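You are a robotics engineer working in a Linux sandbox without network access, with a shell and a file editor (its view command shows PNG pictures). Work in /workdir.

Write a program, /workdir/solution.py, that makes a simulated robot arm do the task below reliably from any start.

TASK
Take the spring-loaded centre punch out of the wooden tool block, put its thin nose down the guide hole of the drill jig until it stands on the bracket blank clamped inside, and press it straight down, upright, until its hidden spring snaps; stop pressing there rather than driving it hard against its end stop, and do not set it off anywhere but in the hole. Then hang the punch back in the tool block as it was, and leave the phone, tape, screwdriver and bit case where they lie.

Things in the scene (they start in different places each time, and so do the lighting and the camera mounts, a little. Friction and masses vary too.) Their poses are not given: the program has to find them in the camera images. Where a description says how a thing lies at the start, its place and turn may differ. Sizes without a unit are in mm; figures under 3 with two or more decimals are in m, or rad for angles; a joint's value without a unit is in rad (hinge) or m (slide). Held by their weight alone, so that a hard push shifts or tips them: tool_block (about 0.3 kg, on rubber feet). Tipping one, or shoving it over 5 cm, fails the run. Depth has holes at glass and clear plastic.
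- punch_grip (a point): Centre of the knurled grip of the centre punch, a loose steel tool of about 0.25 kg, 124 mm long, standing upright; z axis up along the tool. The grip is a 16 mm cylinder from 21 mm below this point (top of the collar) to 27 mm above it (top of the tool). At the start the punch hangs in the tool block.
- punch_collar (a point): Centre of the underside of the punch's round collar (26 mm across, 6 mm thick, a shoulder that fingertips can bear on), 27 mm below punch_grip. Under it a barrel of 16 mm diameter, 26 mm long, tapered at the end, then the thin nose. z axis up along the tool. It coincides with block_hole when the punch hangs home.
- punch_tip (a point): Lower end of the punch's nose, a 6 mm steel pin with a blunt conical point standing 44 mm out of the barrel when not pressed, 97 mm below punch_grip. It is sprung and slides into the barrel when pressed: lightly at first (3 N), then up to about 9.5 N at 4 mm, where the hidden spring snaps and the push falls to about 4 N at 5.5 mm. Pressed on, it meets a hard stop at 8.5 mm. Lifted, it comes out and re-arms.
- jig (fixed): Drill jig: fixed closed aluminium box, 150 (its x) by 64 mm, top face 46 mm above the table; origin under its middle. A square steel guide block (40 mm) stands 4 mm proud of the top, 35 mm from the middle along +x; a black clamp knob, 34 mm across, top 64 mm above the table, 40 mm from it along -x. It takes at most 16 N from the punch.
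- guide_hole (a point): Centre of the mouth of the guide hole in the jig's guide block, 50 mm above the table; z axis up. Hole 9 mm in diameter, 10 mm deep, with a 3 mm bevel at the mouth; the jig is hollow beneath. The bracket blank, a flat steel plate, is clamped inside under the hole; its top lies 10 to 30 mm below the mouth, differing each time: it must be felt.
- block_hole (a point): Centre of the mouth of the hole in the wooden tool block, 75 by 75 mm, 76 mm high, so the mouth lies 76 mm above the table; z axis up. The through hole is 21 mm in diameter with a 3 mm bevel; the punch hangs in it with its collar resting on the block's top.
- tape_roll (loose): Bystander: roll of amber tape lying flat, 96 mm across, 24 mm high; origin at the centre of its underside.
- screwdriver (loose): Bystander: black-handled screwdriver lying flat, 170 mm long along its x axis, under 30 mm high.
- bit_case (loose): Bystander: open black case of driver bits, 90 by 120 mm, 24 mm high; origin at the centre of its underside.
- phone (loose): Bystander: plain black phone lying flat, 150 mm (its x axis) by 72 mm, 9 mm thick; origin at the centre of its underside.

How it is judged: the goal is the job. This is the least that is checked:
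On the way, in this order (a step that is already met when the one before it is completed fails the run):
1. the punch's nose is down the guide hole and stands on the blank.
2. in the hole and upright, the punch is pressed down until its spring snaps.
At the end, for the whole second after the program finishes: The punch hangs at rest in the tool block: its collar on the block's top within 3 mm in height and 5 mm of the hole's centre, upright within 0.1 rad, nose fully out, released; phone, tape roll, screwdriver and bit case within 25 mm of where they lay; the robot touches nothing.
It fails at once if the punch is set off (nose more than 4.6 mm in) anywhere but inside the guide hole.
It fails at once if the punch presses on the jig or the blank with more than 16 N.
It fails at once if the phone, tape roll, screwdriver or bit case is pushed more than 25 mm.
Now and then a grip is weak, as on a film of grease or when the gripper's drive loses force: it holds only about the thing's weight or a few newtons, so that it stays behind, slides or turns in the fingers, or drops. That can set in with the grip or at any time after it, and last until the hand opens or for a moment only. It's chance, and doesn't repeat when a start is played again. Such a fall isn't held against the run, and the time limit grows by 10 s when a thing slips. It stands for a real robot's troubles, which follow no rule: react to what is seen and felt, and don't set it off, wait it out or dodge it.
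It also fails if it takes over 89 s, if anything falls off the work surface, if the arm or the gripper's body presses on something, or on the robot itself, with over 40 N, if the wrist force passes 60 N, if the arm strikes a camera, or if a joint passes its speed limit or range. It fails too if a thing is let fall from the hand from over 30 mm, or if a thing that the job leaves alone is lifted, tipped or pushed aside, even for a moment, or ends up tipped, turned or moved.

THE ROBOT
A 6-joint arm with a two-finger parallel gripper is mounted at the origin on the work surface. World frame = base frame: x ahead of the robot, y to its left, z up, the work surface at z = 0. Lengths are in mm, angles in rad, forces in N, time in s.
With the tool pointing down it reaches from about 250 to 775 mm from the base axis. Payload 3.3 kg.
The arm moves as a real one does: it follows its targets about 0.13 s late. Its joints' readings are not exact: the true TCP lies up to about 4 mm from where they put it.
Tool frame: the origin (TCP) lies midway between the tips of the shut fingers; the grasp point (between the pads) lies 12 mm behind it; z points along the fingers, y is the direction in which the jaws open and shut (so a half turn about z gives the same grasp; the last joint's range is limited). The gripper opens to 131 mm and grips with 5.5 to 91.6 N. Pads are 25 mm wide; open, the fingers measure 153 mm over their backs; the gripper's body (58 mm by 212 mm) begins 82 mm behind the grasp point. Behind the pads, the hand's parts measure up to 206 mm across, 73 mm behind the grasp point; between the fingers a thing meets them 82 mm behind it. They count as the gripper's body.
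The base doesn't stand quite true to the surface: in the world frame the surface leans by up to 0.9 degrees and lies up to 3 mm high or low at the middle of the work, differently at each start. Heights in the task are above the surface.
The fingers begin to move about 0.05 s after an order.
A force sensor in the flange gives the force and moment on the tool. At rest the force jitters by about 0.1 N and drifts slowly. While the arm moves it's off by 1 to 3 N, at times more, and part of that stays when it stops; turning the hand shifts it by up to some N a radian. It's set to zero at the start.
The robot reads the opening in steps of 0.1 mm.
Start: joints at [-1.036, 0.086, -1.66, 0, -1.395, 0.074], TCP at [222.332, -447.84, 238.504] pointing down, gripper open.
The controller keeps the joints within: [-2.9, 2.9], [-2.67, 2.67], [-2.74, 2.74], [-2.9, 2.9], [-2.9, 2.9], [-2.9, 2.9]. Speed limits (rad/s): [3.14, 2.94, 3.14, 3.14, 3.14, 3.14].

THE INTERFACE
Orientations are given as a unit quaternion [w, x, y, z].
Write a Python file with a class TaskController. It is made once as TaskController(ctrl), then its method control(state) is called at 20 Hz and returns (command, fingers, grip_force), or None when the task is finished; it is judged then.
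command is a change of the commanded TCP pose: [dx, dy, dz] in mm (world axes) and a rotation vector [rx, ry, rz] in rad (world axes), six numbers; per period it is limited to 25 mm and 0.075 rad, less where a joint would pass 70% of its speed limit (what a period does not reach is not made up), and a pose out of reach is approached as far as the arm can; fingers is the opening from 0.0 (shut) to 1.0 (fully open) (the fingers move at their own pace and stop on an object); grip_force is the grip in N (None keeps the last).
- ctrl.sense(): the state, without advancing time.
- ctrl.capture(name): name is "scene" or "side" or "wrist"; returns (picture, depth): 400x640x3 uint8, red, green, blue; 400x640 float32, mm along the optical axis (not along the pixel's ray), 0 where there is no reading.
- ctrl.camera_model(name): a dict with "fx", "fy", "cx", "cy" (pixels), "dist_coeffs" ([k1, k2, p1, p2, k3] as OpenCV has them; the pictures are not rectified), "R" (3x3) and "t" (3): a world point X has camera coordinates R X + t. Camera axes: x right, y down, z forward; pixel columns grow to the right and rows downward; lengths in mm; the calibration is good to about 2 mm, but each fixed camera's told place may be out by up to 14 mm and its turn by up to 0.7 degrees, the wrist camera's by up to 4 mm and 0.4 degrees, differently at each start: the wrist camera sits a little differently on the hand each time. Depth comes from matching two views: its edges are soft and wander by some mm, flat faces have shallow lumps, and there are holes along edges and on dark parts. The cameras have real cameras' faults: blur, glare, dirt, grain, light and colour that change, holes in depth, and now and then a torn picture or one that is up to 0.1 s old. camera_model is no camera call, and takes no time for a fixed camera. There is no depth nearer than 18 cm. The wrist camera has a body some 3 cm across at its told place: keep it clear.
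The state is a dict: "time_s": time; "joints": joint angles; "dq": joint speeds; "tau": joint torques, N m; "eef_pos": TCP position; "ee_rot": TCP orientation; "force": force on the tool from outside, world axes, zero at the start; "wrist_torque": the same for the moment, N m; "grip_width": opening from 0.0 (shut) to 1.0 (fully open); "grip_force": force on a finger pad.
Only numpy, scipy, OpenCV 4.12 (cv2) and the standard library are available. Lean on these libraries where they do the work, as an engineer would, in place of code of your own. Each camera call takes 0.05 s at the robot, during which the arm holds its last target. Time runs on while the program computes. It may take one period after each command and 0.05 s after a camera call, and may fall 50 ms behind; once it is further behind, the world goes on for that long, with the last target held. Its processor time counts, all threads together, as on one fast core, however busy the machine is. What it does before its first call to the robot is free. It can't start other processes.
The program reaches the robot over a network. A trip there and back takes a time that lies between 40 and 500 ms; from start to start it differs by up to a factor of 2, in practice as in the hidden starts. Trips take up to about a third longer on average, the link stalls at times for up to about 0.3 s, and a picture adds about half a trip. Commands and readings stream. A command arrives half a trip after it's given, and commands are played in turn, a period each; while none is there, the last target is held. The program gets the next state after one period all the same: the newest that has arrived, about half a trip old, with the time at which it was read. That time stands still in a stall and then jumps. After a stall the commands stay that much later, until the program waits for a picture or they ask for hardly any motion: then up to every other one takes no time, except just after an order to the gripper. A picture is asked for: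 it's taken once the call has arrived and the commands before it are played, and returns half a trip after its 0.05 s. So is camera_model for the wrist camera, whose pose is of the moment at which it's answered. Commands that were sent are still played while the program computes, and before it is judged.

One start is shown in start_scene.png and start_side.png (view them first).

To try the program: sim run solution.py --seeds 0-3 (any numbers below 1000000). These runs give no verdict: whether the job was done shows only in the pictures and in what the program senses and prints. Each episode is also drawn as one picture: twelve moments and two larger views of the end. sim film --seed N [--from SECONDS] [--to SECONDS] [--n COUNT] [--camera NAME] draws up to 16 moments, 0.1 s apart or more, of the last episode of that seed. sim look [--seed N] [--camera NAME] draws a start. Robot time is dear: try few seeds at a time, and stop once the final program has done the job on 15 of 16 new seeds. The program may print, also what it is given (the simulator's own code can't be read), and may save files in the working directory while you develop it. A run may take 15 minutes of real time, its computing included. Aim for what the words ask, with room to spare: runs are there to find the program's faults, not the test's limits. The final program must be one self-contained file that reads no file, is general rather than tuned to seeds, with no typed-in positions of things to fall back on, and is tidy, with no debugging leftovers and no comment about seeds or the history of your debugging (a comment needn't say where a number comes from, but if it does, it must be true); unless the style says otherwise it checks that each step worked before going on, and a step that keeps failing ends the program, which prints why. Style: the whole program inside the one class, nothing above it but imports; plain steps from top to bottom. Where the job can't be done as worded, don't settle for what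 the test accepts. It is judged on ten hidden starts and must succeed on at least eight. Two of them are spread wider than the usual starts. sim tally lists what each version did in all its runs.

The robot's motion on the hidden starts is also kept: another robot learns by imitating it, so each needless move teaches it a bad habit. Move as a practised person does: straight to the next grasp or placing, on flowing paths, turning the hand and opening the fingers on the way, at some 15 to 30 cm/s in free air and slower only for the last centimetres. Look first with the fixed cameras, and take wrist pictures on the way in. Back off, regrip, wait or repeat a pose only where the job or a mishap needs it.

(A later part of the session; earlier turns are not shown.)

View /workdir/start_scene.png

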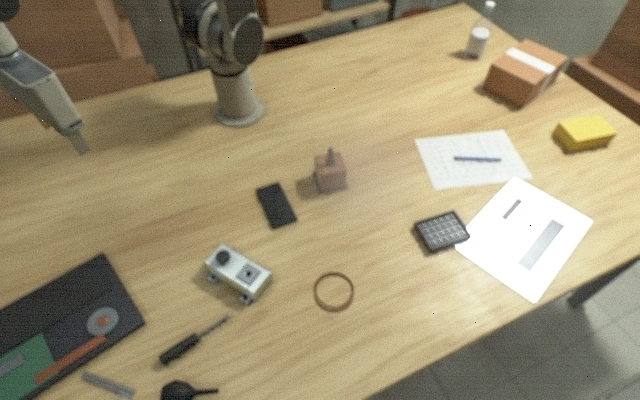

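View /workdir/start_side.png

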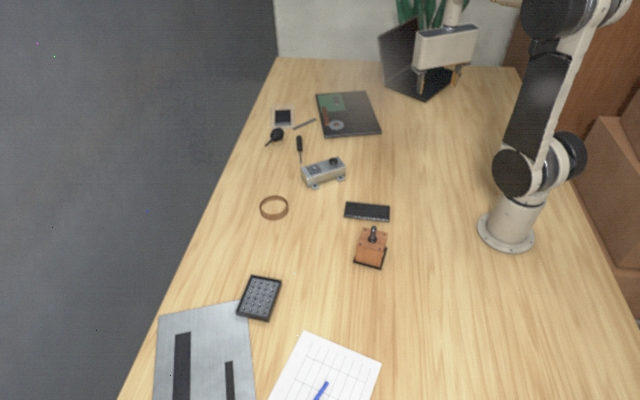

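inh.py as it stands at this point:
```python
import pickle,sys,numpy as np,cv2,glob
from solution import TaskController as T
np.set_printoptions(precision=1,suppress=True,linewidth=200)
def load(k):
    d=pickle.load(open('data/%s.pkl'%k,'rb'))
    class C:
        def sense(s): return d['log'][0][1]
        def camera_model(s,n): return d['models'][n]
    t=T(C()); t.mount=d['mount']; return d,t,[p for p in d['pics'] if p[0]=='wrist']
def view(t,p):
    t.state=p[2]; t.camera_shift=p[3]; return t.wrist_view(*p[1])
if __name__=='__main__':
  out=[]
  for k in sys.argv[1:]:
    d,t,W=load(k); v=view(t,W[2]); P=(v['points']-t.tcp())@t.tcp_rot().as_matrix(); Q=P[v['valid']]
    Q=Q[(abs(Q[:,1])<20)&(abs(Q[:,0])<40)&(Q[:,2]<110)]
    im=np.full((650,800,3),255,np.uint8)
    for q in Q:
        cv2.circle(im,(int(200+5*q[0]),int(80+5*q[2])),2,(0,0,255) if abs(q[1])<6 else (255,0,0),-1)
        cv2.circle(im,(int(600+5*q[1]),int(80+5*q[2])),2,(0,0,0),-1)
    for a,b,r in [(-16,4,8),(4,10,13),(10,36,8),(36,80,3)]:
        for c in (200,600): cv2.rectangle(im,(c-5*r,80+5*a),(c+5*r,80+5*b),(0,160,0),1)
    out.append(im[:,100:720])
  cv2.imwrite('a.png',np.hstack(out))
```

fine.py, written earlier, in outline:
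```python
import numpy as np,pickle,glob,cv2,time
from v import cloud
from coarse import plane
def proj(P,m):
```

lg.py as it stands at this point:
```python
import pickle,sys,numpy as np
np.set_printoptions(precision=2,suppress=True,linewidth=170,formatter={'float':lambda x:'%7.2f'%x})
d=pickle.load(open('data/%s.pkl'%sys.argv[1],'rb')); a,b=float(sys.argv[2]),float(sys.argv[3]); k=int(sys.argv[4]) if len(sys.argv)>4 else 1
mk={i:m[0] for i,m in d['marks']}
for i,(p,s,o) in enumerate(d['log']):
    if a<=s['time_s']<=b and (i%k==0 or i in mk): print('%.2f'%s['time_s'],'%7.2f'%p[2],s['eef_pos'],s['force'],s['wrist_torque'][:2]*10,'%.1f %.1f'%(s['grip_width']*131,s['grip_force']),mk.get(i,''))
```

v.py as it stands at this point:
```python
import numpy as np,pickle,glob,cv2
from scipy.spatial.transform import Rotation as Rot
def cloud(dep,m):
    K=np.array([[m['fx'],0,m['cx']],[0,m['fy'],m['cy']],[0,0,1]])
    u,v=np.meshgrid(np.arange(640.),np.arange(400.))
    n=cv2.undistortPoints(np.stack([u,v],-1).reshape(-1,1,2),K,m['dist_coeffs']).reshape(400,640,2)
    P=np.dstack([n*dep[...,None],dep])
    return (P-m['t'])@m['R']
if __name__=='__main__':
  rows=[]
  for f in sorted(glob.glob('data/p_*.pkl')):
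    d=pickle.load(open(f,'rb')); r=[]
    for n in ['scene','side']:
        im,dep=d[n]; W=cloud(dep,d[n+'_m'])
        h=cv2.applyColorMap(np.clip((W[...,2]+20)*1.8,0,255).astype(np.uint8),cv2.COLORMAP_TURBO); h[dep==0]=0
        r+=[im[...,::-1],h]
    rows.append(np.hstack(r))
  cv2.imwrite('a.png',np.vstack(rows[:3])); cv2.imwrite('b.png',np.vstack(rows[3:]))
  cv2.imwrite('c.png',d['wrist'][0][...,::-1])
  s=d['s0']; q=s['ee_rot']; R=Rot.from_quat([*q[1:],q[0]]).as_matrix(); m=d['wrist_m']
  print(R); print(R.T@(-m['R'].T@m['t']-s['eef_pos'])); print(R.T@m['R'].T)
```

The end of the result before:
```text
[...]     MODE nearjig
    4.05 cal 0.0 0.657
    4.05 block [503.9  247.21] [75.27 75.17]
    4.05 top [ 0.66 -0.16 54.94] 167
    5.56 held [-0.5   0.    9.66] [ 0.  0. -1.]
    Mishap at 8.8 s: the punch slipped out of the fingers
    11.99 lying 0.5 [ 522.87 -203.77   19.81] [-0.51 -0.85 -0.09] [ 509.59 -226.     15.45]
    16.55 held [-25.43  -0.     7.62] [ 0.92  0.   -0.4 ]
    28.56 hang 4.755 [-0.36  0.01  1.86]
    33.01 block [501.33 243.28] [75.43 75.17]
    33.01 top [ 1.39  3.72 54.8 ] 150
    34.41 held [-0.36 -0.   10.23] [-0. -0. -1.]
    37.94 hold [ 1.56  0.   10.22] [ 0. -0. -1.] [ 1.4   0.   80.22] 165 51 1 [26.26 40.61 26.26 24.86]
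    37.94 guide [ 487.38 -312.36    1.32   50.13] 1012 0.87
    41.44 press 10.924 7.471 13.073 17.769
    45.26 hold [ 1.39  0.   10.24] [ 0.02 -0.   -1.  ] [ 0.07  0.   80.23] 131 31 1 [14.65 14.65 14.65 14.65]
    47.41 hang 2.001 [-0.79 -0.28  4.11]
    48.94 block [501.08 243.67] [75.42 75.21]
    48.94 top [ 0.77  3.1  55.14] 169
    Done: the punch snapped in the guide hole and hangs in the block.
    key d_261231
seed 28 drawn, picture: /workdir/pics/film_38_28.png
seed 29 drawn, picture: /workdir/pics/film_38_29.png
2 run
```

```bash
cd /workdir; cat > off4.py <<'E'
from inh import *
from fine import ortho
T.mark=lambda s,*a: print('    ',*[np.round(x,2) if not isinstance(x,str) else x for x in a])
d,t,W=load('d_296630'); print(d['marks'][0]); r1=[];r2=[];r3=[]
t.hole=np.array([517.4,111,50])
for p in W:
    if abs(p[2]['grip_width']*131-15)<1 and t.apart(p[2]['eef_pos'],t.hole)<30:
        v=view(t,p); h=t.find_guide(v); im=ortho(v['picture'],v['model'],h,36,.2); im=np.clip(im*(130/im.mean()),0,255).astype(np.uint8); cv2.circle(im,(180,180),22,(255,0,0)); r1.append(im[...,::-1])
        im,dep=p[1]; hh=cv2.applyColorMap(np.clip((dep-170)*1.5,0,255).astype(np.uint8),cv2.COLORMAP_TURBO); hh[dep==0]=0
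        im=np.clip(im*(110/im[150:250,270:360].mean()),0,255).astype(np.uint8)
        r2.append(cv2.resize(im[180:260,275:355,::-1],(361,361),interpolation=2)); r3.append(cv2.resize(hh[180:260,275:355],(361,361),interpolation=0))
        t.camera_shift=None; v=t.wrist_view(*p[1]); t.calibrate_camera(v)
cv2.imwrite('a.png',np.vstack([np.hstack(r) for r in (r1,r2,r3)]))
E
python3 off4.py; python3 lg.py d_296630 19.1 22.2 3;  python3 lg.py d_314349 5.9 6.9
```

View /workdir/a.png

View /workdir/pics/film_38_28.png

```text
(44, ('cal', np.float64(0.2), np.float64(0.24975108210923055)))
     guide [517.3 111.5   1.6  49.9] 869 0.92
     cal -4.0 0.52
     guide [517.4 110.8   3.1  49.8] 992 0.88
     cal -3.9 0.71
     guide [517.4 111.1   1.6  49.8] 955 0.89
     cal -4.0 0.69
     guide [517.7 110.8   3.1  49.8] 994 0.89
     cal -4.0 0.65
19.27  176.00 [ 506.00  127.61  178.63] [  -0.09   -0.23   -2.39] [  -0.01    0.17] 15.1 59.5 
19.42  163.47 [ 506.68  127.92  177.95] [  -0.72    0.00   -2.16] [  -0.16    0.42] 15.1 59.5 
19.57  148.49 [ 511.31  126.56  172.80] [   0.68    2.54   -1.26] [   0.61   -0.28] 15.1 59.5 
19.71  140.99 [ 514.01  118.73  158.26] [   0.61    0.44   -2.48] [  -0.58    0.04] 15.1 59.5 
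19.86  136.99 [ 514.26  114.00  144.34] [  -1.45    0.42   -2.45] [  -0.41    0.05] 15.1 59.5 
20.01  136.99 [ 514.87  113.60  138.80] [   0.22    0.02   -2.57] [  -0.09    0.20] 15.1 59.5 
20.17  135.89 [ 514.97  113.61  137.02] [  -0.27    0.26   -2.18] [  -0.06    0.17] 15.1 59.5 
20.31  134.55 [ 515.21  113.67  136.77] [   0.05   -0.09   -1.62] [  -0.10    0.24] 15.1 59.5 
20.47  132.99 [ 515.03  113.61  134.95] [  -0.19   -0.06   -2.44] [   0.00    0.22] 15.1 59.5 
20.62  131.34 [ 514.99  113.49  133.43] [  -0.41   -0.23   -2.37] [  -0.28    0.21] 15.1 59.5 
20.76  130.24 [ 515.08  113.38  131.97] [  -0.12    0.18    0.37] [  -0.09    0.65] 15.1 59.5 blocked
20.82  130.24 [ 515.15  113.40  131.52] [  -0.20   -0.07    0.34] [  -0.37    1.36] 15.1 59.5 blocked
20.87  130.24 [ 515.18  113.40  131.06] [  -0.80   -0.20    0.73] [  -0.47    1.91] 15.1 59.5 blocked
20.92  130.24 [ 515.18  113.42  130.60] [  -0.38   -0.24    0.46] [  -0.23    1.44] 15.1 59.5 blocked
20.97  130.24 [ 515.16  113.39  130.27] [  -0.36   -0.33    1.05] [  -0.20    1.18] 15.1 59.5 blocked
21.01  130.24 [ 515.13  113.38  130.11] [  -0.23   -0.06    0.66] [  -0.02    0.95] 15.1 59.5 blocked
21.07  130.24 [ 515.09  113.39  129.97] [  -0.31    0.22    1.16] [   0.13    0.32] 15.1 59.5 blocked
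21.11  130.24 [ 515.07  113.37  129.90] [  -0.53    0.02    0.98] [   0.22    0.16] 15.1 59.5 blocked
21.12  130.24 [ 515.06  113.37  129.88] [  -0.08    0.22    0.97] [   0.13    0.11] 15.1 59.5 blocked
21.12  130.24 [ 515.06  113.37  129.88] [  -0.08    0.22    0.97] [   0.13    0.11] 15.1 59.5 blocked
21.12  130.24 [ 515.06  113.37  129.88] [  -0.08    0.22    0.97] [   0.13    0.11] 15.1 59.5 blocked
21.12  130.24 [ 515.06  113.37  129.88] [  -0.08    0.22    0.97] [   0.13    0.11] 15.1 59.5 blocked
21.36  130.24 [ 514.97  113.35  129.77] [   0.28   -0.00    1.33] [   0.38   -0.69] 15.1 59.5 blocked
21.42  130.24 [ 514.97  113.32  129.77] [   0.14    0.20    1.20] [   0.42   -0.98] 15.1 59.5 blocked
21.46  130.24 [ 514.92  113.32  129.72] [   0.53    0.47    1.31] [   0.66   -1.42] 15.1 59.5 blocked
21.52  130.25 [ 514.83  113.30  129.64] [   0.78    0.22    1.74] [   1.11   -2.61] 15.1 59.5 blocked
21.56  130.25 [ 514.77  113.28  129.60] [   0.38    0.46    1.79] [   0.62   -1.53] 15.1 59.5 blocked
21.61  130.25 [ 514.65  113.24  129.49] [   0.15   -0.11    1.26] [  -1.05   -0.66] 15.1 59.5 blocked
21.66  130.25 [ 514.54  113.20  129.41] [   0.29   -0.30    1.12] [  -1.35   -0.99] 15.1 59.5 blocked
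21.72  130.25 [ 514.55  113.21  129.41] [  -0.12   -0.42    1.38] [  -1.59   -0.61] 15.1 59.5 blocked
21.77  130.25 [ 514.54  113.21  129.41] [  -0.01   -0.49    1.42] [  -1.71   -0.69] 15.1 59.5 blocked
21.82  130.24 [ 514.54  113.20  129.42] [   0.15   -0.65    1.03] [  -1.56   -0.55] 15.1 59.5 blocked
21.87  130.24 [ 514.54  113.21  129.40] [  -0.26   -0.54    1.32] [  -1.71   -0.46] 15.1 59.5 blocked
21.91  130.24 [ 514.52  113.19  129.38] [   0.13   -0.55    1.25] [  -1.54   -0.53] 15.1 59.5 blocked
21.97  130.24 [ 514.52  113.20  129.39] [  -0.20   -0.52    1.56] [  -1.61   -0.60] 15.1 59.5 blocked
22.02  130.24 [ 514.53  113.22  129.39] [   0.14   -0.55    1.15] [  -1.79   -0.56] 15.1 59.5 blocked
22.12  133.41 [ 514.53  113.20  129.39] [   0.19   -0.32    1.10] [  -1.58   -0.59] 15.1 59.5 
5.94  180.29 [ 441.84   81.50  181.37] [  -0.29    0.12   -1.04] [   0.38    0.36] 15.0 59.9 
5.99  173.56 [ 443.19   81.66  187.71] [  -0.30   -0.85    0.82] [   0.25   -0.42] 15.0 59.9 
6.04  165.36 [ 443.72   81.57  189.65] [  -0.00    0.10   -0.50] [   0.28   -0.65] 15.0 59.9 
6.09  157.15 [ 443.46   81.35  189.34] [   0.67    0.68   -1.76] [   0.21   -0.65] 15.0 59.9 
6.14  150.42 [ 442.61   81.10  187.38] [  -0.02    0.03   -0.30] [  -0.26    1.06] 15.0 59.9 
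6.19  145.19 [ 442.63   81.13  182.62] [   0.89    0.49    0.11] [  -0.03    0.08] 15.0 59.9 
6.24  141.50 [ 442.42   81.08  175.44] [   0.71    0.50   -0.65] [   0.07   -0.25] 15.0 59.9 
6.29  139.59 [ 441.43   80.82  166.96] [   0.62    0.34   -1.77] [   0.01    0.14] 15.0 59.9 
6.34  138.45 [ 440.15   80.55  158.78] [  -0.34    0.50   -3.63] [  -0.21    0.49] 15.0 59.9 
6.39  139.70 [ 439.26   80.66  151.73] [  -0.83   -0.75   -2.81] [  -0.25    0.18] 15.0 59.9 
6.44  141.89 [ 438.76   81.11  146.23] [   0.50    0.39   -3.55] [  -0.07    0.36] 15.0 59.9 
6.49  145.97 [ 438.48   81.64  142.42] [  -0.16    0.17   -3.70] [  -0.13    0.21] 15.0 59.9 
6.54  150.41 [ 438.42   82.24  140.24] [  -0.13    0.45   -3.40] [   0.05    0.16] 15.0 59.9 
6.59  154.85 [ 438.42   82.70  139.69] [   0.05    0.28   -2.81] [   0.05   -0.06] 15.0 59.9 
6.64  159.29 [ 438.38   83.00  139.71] [   0.25   -0.17   -2.44] [   0.17    0.33] 15.0 59.9 
6.69  163.85 [ 438.18   83.17  140.06] [   0.79    0.37   -3.86] [   0.25   -0.83] 15.0 59.9 
6.74  169.80 [ 437.21   83.03  142.20] [  -0.12   -0.48   -3.99] [  -0.04    0.32] 15.0 59.9 
6.79  177.43 [ 436.81   83.06  146.28] [   0.13   -1.53   -3.55] [  -0.07    0.65] 15.0 59.9 
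6.84  186.25 [ 437.34   83.37  151.51] [   1.45   -0.62   -3.72] [  -0.12    0.26] 15.0 59.9 
6.89  193.76 [ 438.07   83.72  157.25] [   0.02    0.12   -2.62] [   0.25   -0.27] 15.0 59.9
```

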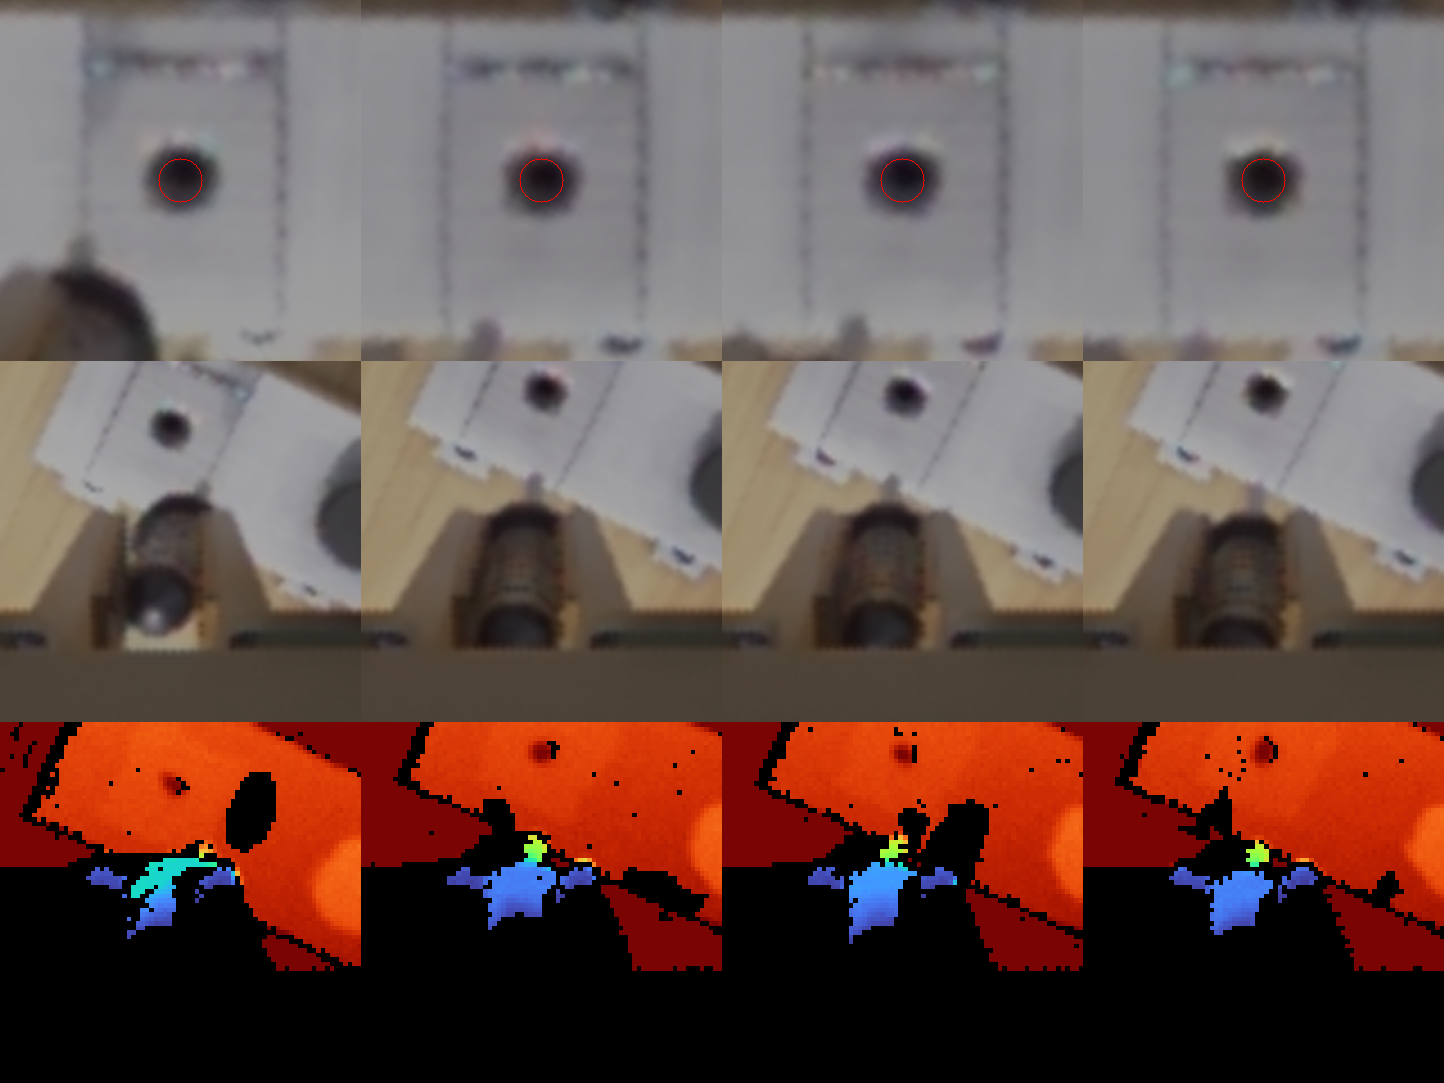

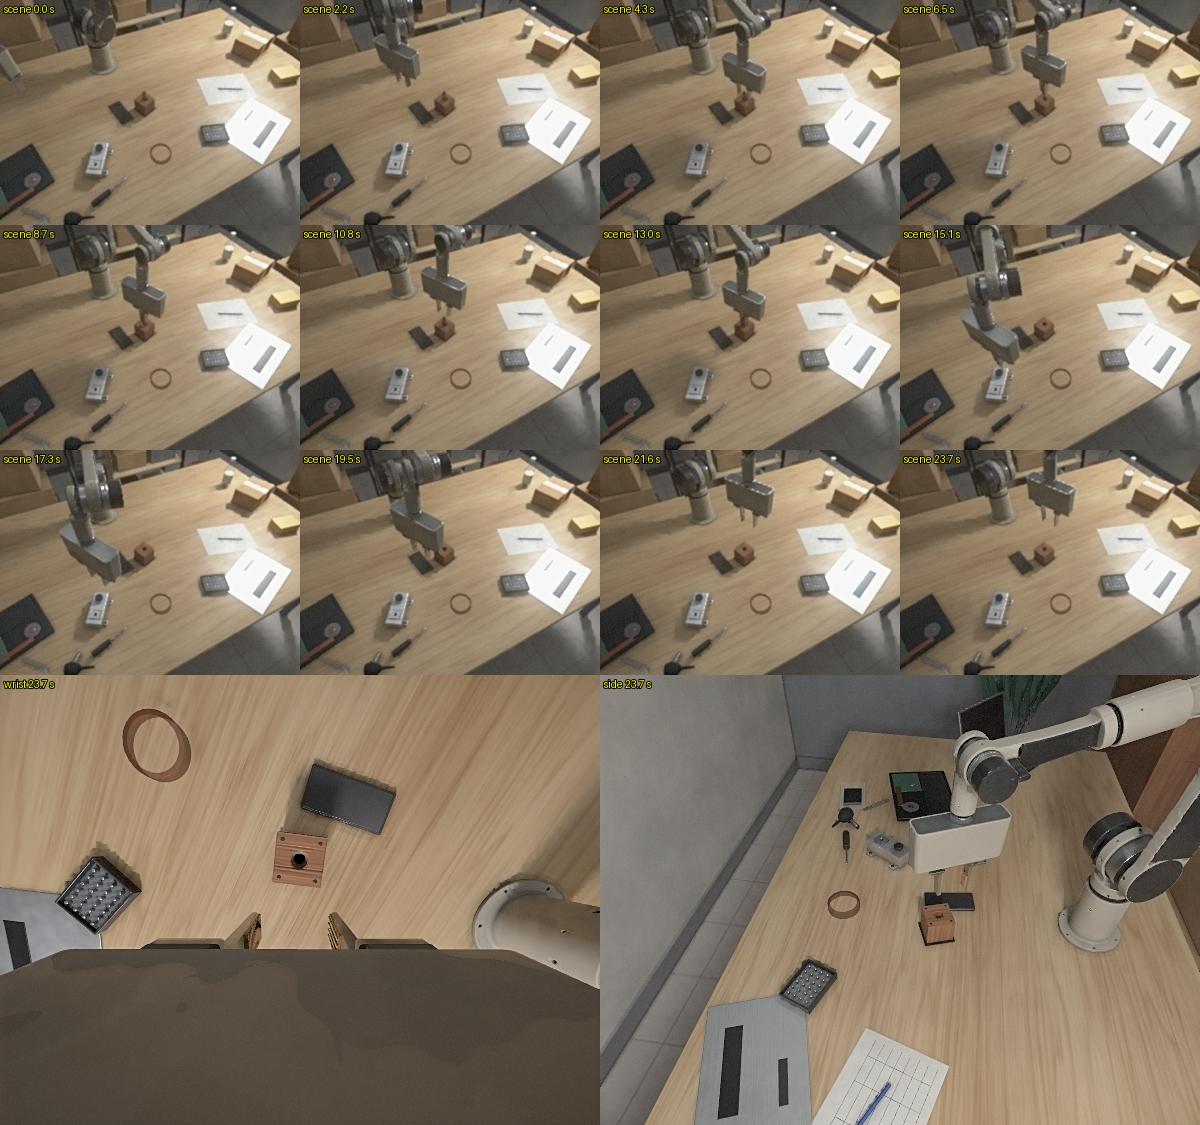

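```bash
cd /workdir; python3 lg.py d_314349 4.8 5.95; cat > cal3.py <<'E'
from inh import *
from scipy import ndimage
from fine import proj
from v import Rot
np.set_printoptions(precision=2)
items=[]
for f in sorted(glob.glob('data/p_*.pkl')):
    d=pickle.load(open(f,'rb')); items.append((f,d['wrist'][0],d['wrist_m'],d['s0']))
for f in sorted(glob.glob('data/[rsd]_*.pkl')):
    d,t,W=load(f[5:-4])
    for i in (0,1):
        t.state=W[i][2]; t.camera_shift=0; v=t.wrist_view(*W[i][1]); items.append((f[5:-4]+'_%d'%i,v['picture'],v['model'],W[i][2]))
rows=[]
for k,im,m,s in items:
    q=s['ee_rot']; R=Rot.from_quat([*q[1:],q[0]]).as_matrix(); w=s['grip_width']*131/2
    y,z=np.meshgrid(np.arange(-500,501)*.2,np.arange(-46,6))
    o=cv2.remap(im,proj(np.dstack([0*y+12.5,y,z])@R.T+s['eef_pos'],m),None,cv2.INTER_CUBIC)
    sh=np.arange(-60,61); out=[]
    e=np.linalg.norm(ndimage.gaussian_filter1d(np.log(o+10.),4,axis=1,order=1),axis=-1)
    e=np.sqrt(e); e=e-ndimage.gaussian_filter1d(e,15,axis=1); g=e*(abs(y)>w-5)*(abs(y)<w+25)
    sc=[(g*np.roll(g[:,::-1],j,1)).sum()/(g*g).sum() for j in sh]; out+=[sh[np.argmax(sc)]*.1,max(sc)]
    print(k,np.array(out),end='\n' if not k.endswith('_0') else ' | ')
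    if k[:4]=='data' or k.startswith('d_296630'): rows.append(np.hstack([cv2.resize(o[...,::-1],(900,150)),cv2.resize(cv2.cvtColor(np.clip(128+g*1500,0,255).astype(np.uint8),8),(900,150))]))
cv2.imwrite('a.png',np.vstack(rows))
E
python3 cal3.py
```

View /workdir/a.png

```text
4.84   88.93 [ 441.87   80.96   89.10] [   0.21   -0.25    0.79] [  -0.22    0.07] 48.3 0.0 
4.89   88.93 [ 441.82   80.95   89.06] [  -0.13    0.06    0.50] [  -0.24    0.15] 40.5 0.0 
4.94   88.93 [ 441.73   80.92   88.99] [  -0.16    0.49    0.34] [  -0.10   -0.02] 30.2 0.0 
4.99   88.93 [ 441.70   80.92   88.96] [  -0.22    0.08    0.60] [  -0.01    0.11] 19.0 0.1 
5.04   90.22 [ 441.50   80.66   88.91] [  -9.55   -3.20   10.46] [  -5.51   20.03] 15.0 59.9 held
5.09   92.39 [ 441.53   80.63   88.92] [  -8.08   -1.80   10.73] [  -4.46   17.84] 15.0 59.9 
5.14   96.43 [ 441.54   80.62   88.93] [  -7.45   -1.87   11.41] [  -4.19   16.98] 15.0 59.9 
5.19  100.87 [ 441.52   80.65   88.91] [  -7.13   -1.65   11.50] [  -3.94   16.65] 15.0 59.9 
5.24  105.30 [ 441.52   80.63   88.93] [  -6.22   -1.36   10.96] [  -3.46   15.19] 15.0 59.9 
5.29  109.74 [ 440.97   80.48   88.90] [  -1.97   -0.68    1.71] [  -1.82    5.25] 15.0 59.9 
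5.34  114.30 [ 440.05   80.24   89.41] [   0.37    0.11   -3.48] [   0.32   -0.60] 15.0 59.9 
5.39  120.19 [ 438.52   79.84   91.56] [  -0.76   -0.47   -3.80] [  -0.13    0.67] 15.0 59.9 
5.44  127.79 [ 438.09   79.85   95.73] [  -0.28   -0.19   -3.83] [   0.19    0.13] 15.0 59.9 
5.49  137.09 [ 438.77   80.21  101.12] [   1.25   -1.17   -3.13] [   0.18    0.23] 15.0 59.9 
5.54  148.09 [ 439.76   80.63  107.06] [   1.31   -1.11   -3.39] [   0.16   -0.19] 15.0 59.9 
5.59  160.75 [ 440.35   80.91  113.31] [   0.52    0.15   -3.46] [   0.21   -0.40] 15.0 59.9 
5.64  173.10 [ 440.45   81.03  120.21] [  -0.03   -0.33   -3.22] [   0.15    0.19] 15.0 59.9 
5.69  183.71 [ 440.32   81.06  128.08] [  -0.52    0.43   -3.16] [   0.15   -0.13] 15.0 59.9 
5.74  192.26 [ 440.11   81.05  137.32] [  -0.17    0.82   -4.30] [  -0.03    0.18] 15.0 59.9 
5.79  191.12 [ 439.99   81.05  148.01] [  -0.60    1.30   -5.12] [   0.14    0.26] 15.0 59.9 
5.84  189.21 [ 440.16   81.07  159.66] [  -0.34   -0.10   -2.18] [  -0.15    0.40] 15.0 59.9 
5.89  185.52 [ 440.72   81.21  171.29] [  -0.07   -0.64   -1.93] [  -0.11    0.46] 15.0 59.9 
5.94  180.29 [ 441.84   81.50  181.37] [  -0.29    0.12   -1.04] [   0.38    0.36] 15.0 59.9 
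data/p_286097.pkl [-0.1   0.27]
data/p_287497.pkl [-0.2   0.58]
data/p_293856.pkl [0.1  0.54]
data/p_295374.pkl [0.9  0.36]
data/p_295667.pkl [-0.2   0.53]
data/p_321385.pkl [-3.    0.53]
d_252193_0 [-2.9   0.51] | d_252193_1 [-3.    0.53]
d_253671_0 [0.1  0.67] | d_253671_1 [-0.1   0.49]
d_261231_0 [0.   0.66] | d_261231_1 [0.   0.62]
d_265758_0 [1.9  0.61] | d_265758_1 [1.8  0.71]
d_273078_0 [0.1  0.65] | d_273078_1 [0.1  0.67]
d_287422_0 [-1.2   0.49] | d_287422_1 [-1.3   0.69]
d_289880_0 [-2.4   0.43] | d_289880_1 [-2.2   0.57]
d_291444_0 [0.2  0.38] | d_291444_1 [0.2  0.49]
d_296630_0 [0.2  0.25] | d_296630_1 [-4.    0.52]
d_302885_0 [-1.2   0.58] | d_302885_1 [-1.7   0.38]
d_314349_0 [-2.4  0.5] | d_314349_1 [-2.6   0.53]
d_321510_0 [-1.    0.23] | d_321510_1 [-1.   0.4]
d_337826_0 [-0.4   0.52] | d_337826_1 [-0.5   0.67]
d_338796_0 [-0.2   0.66] | d_338796_1 [-0.2   0.68]
r_287497_0 [0.3 0.6] | r_287497_1 [0.5  0.23]
r_295374_0 [0.6  0.74] | r_295374_1 [0.6  0.43]
r_321385_0 [-3.    0.44] | r_321385_1 [-2.9   0.37]
s_271998_0 [-0.9   0.54] | s_271998_1 [-1.1   0.54]
s_289546_0 [1.6  0.62] | s_289546_1 [1.5 0.6]
s_313171_0 [0.3  0.61] | s_313171_1 [0.4  0.79]
s_326888_0 [-4.2   0.44] | s_326888_1 [-4.3   0.44]
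```

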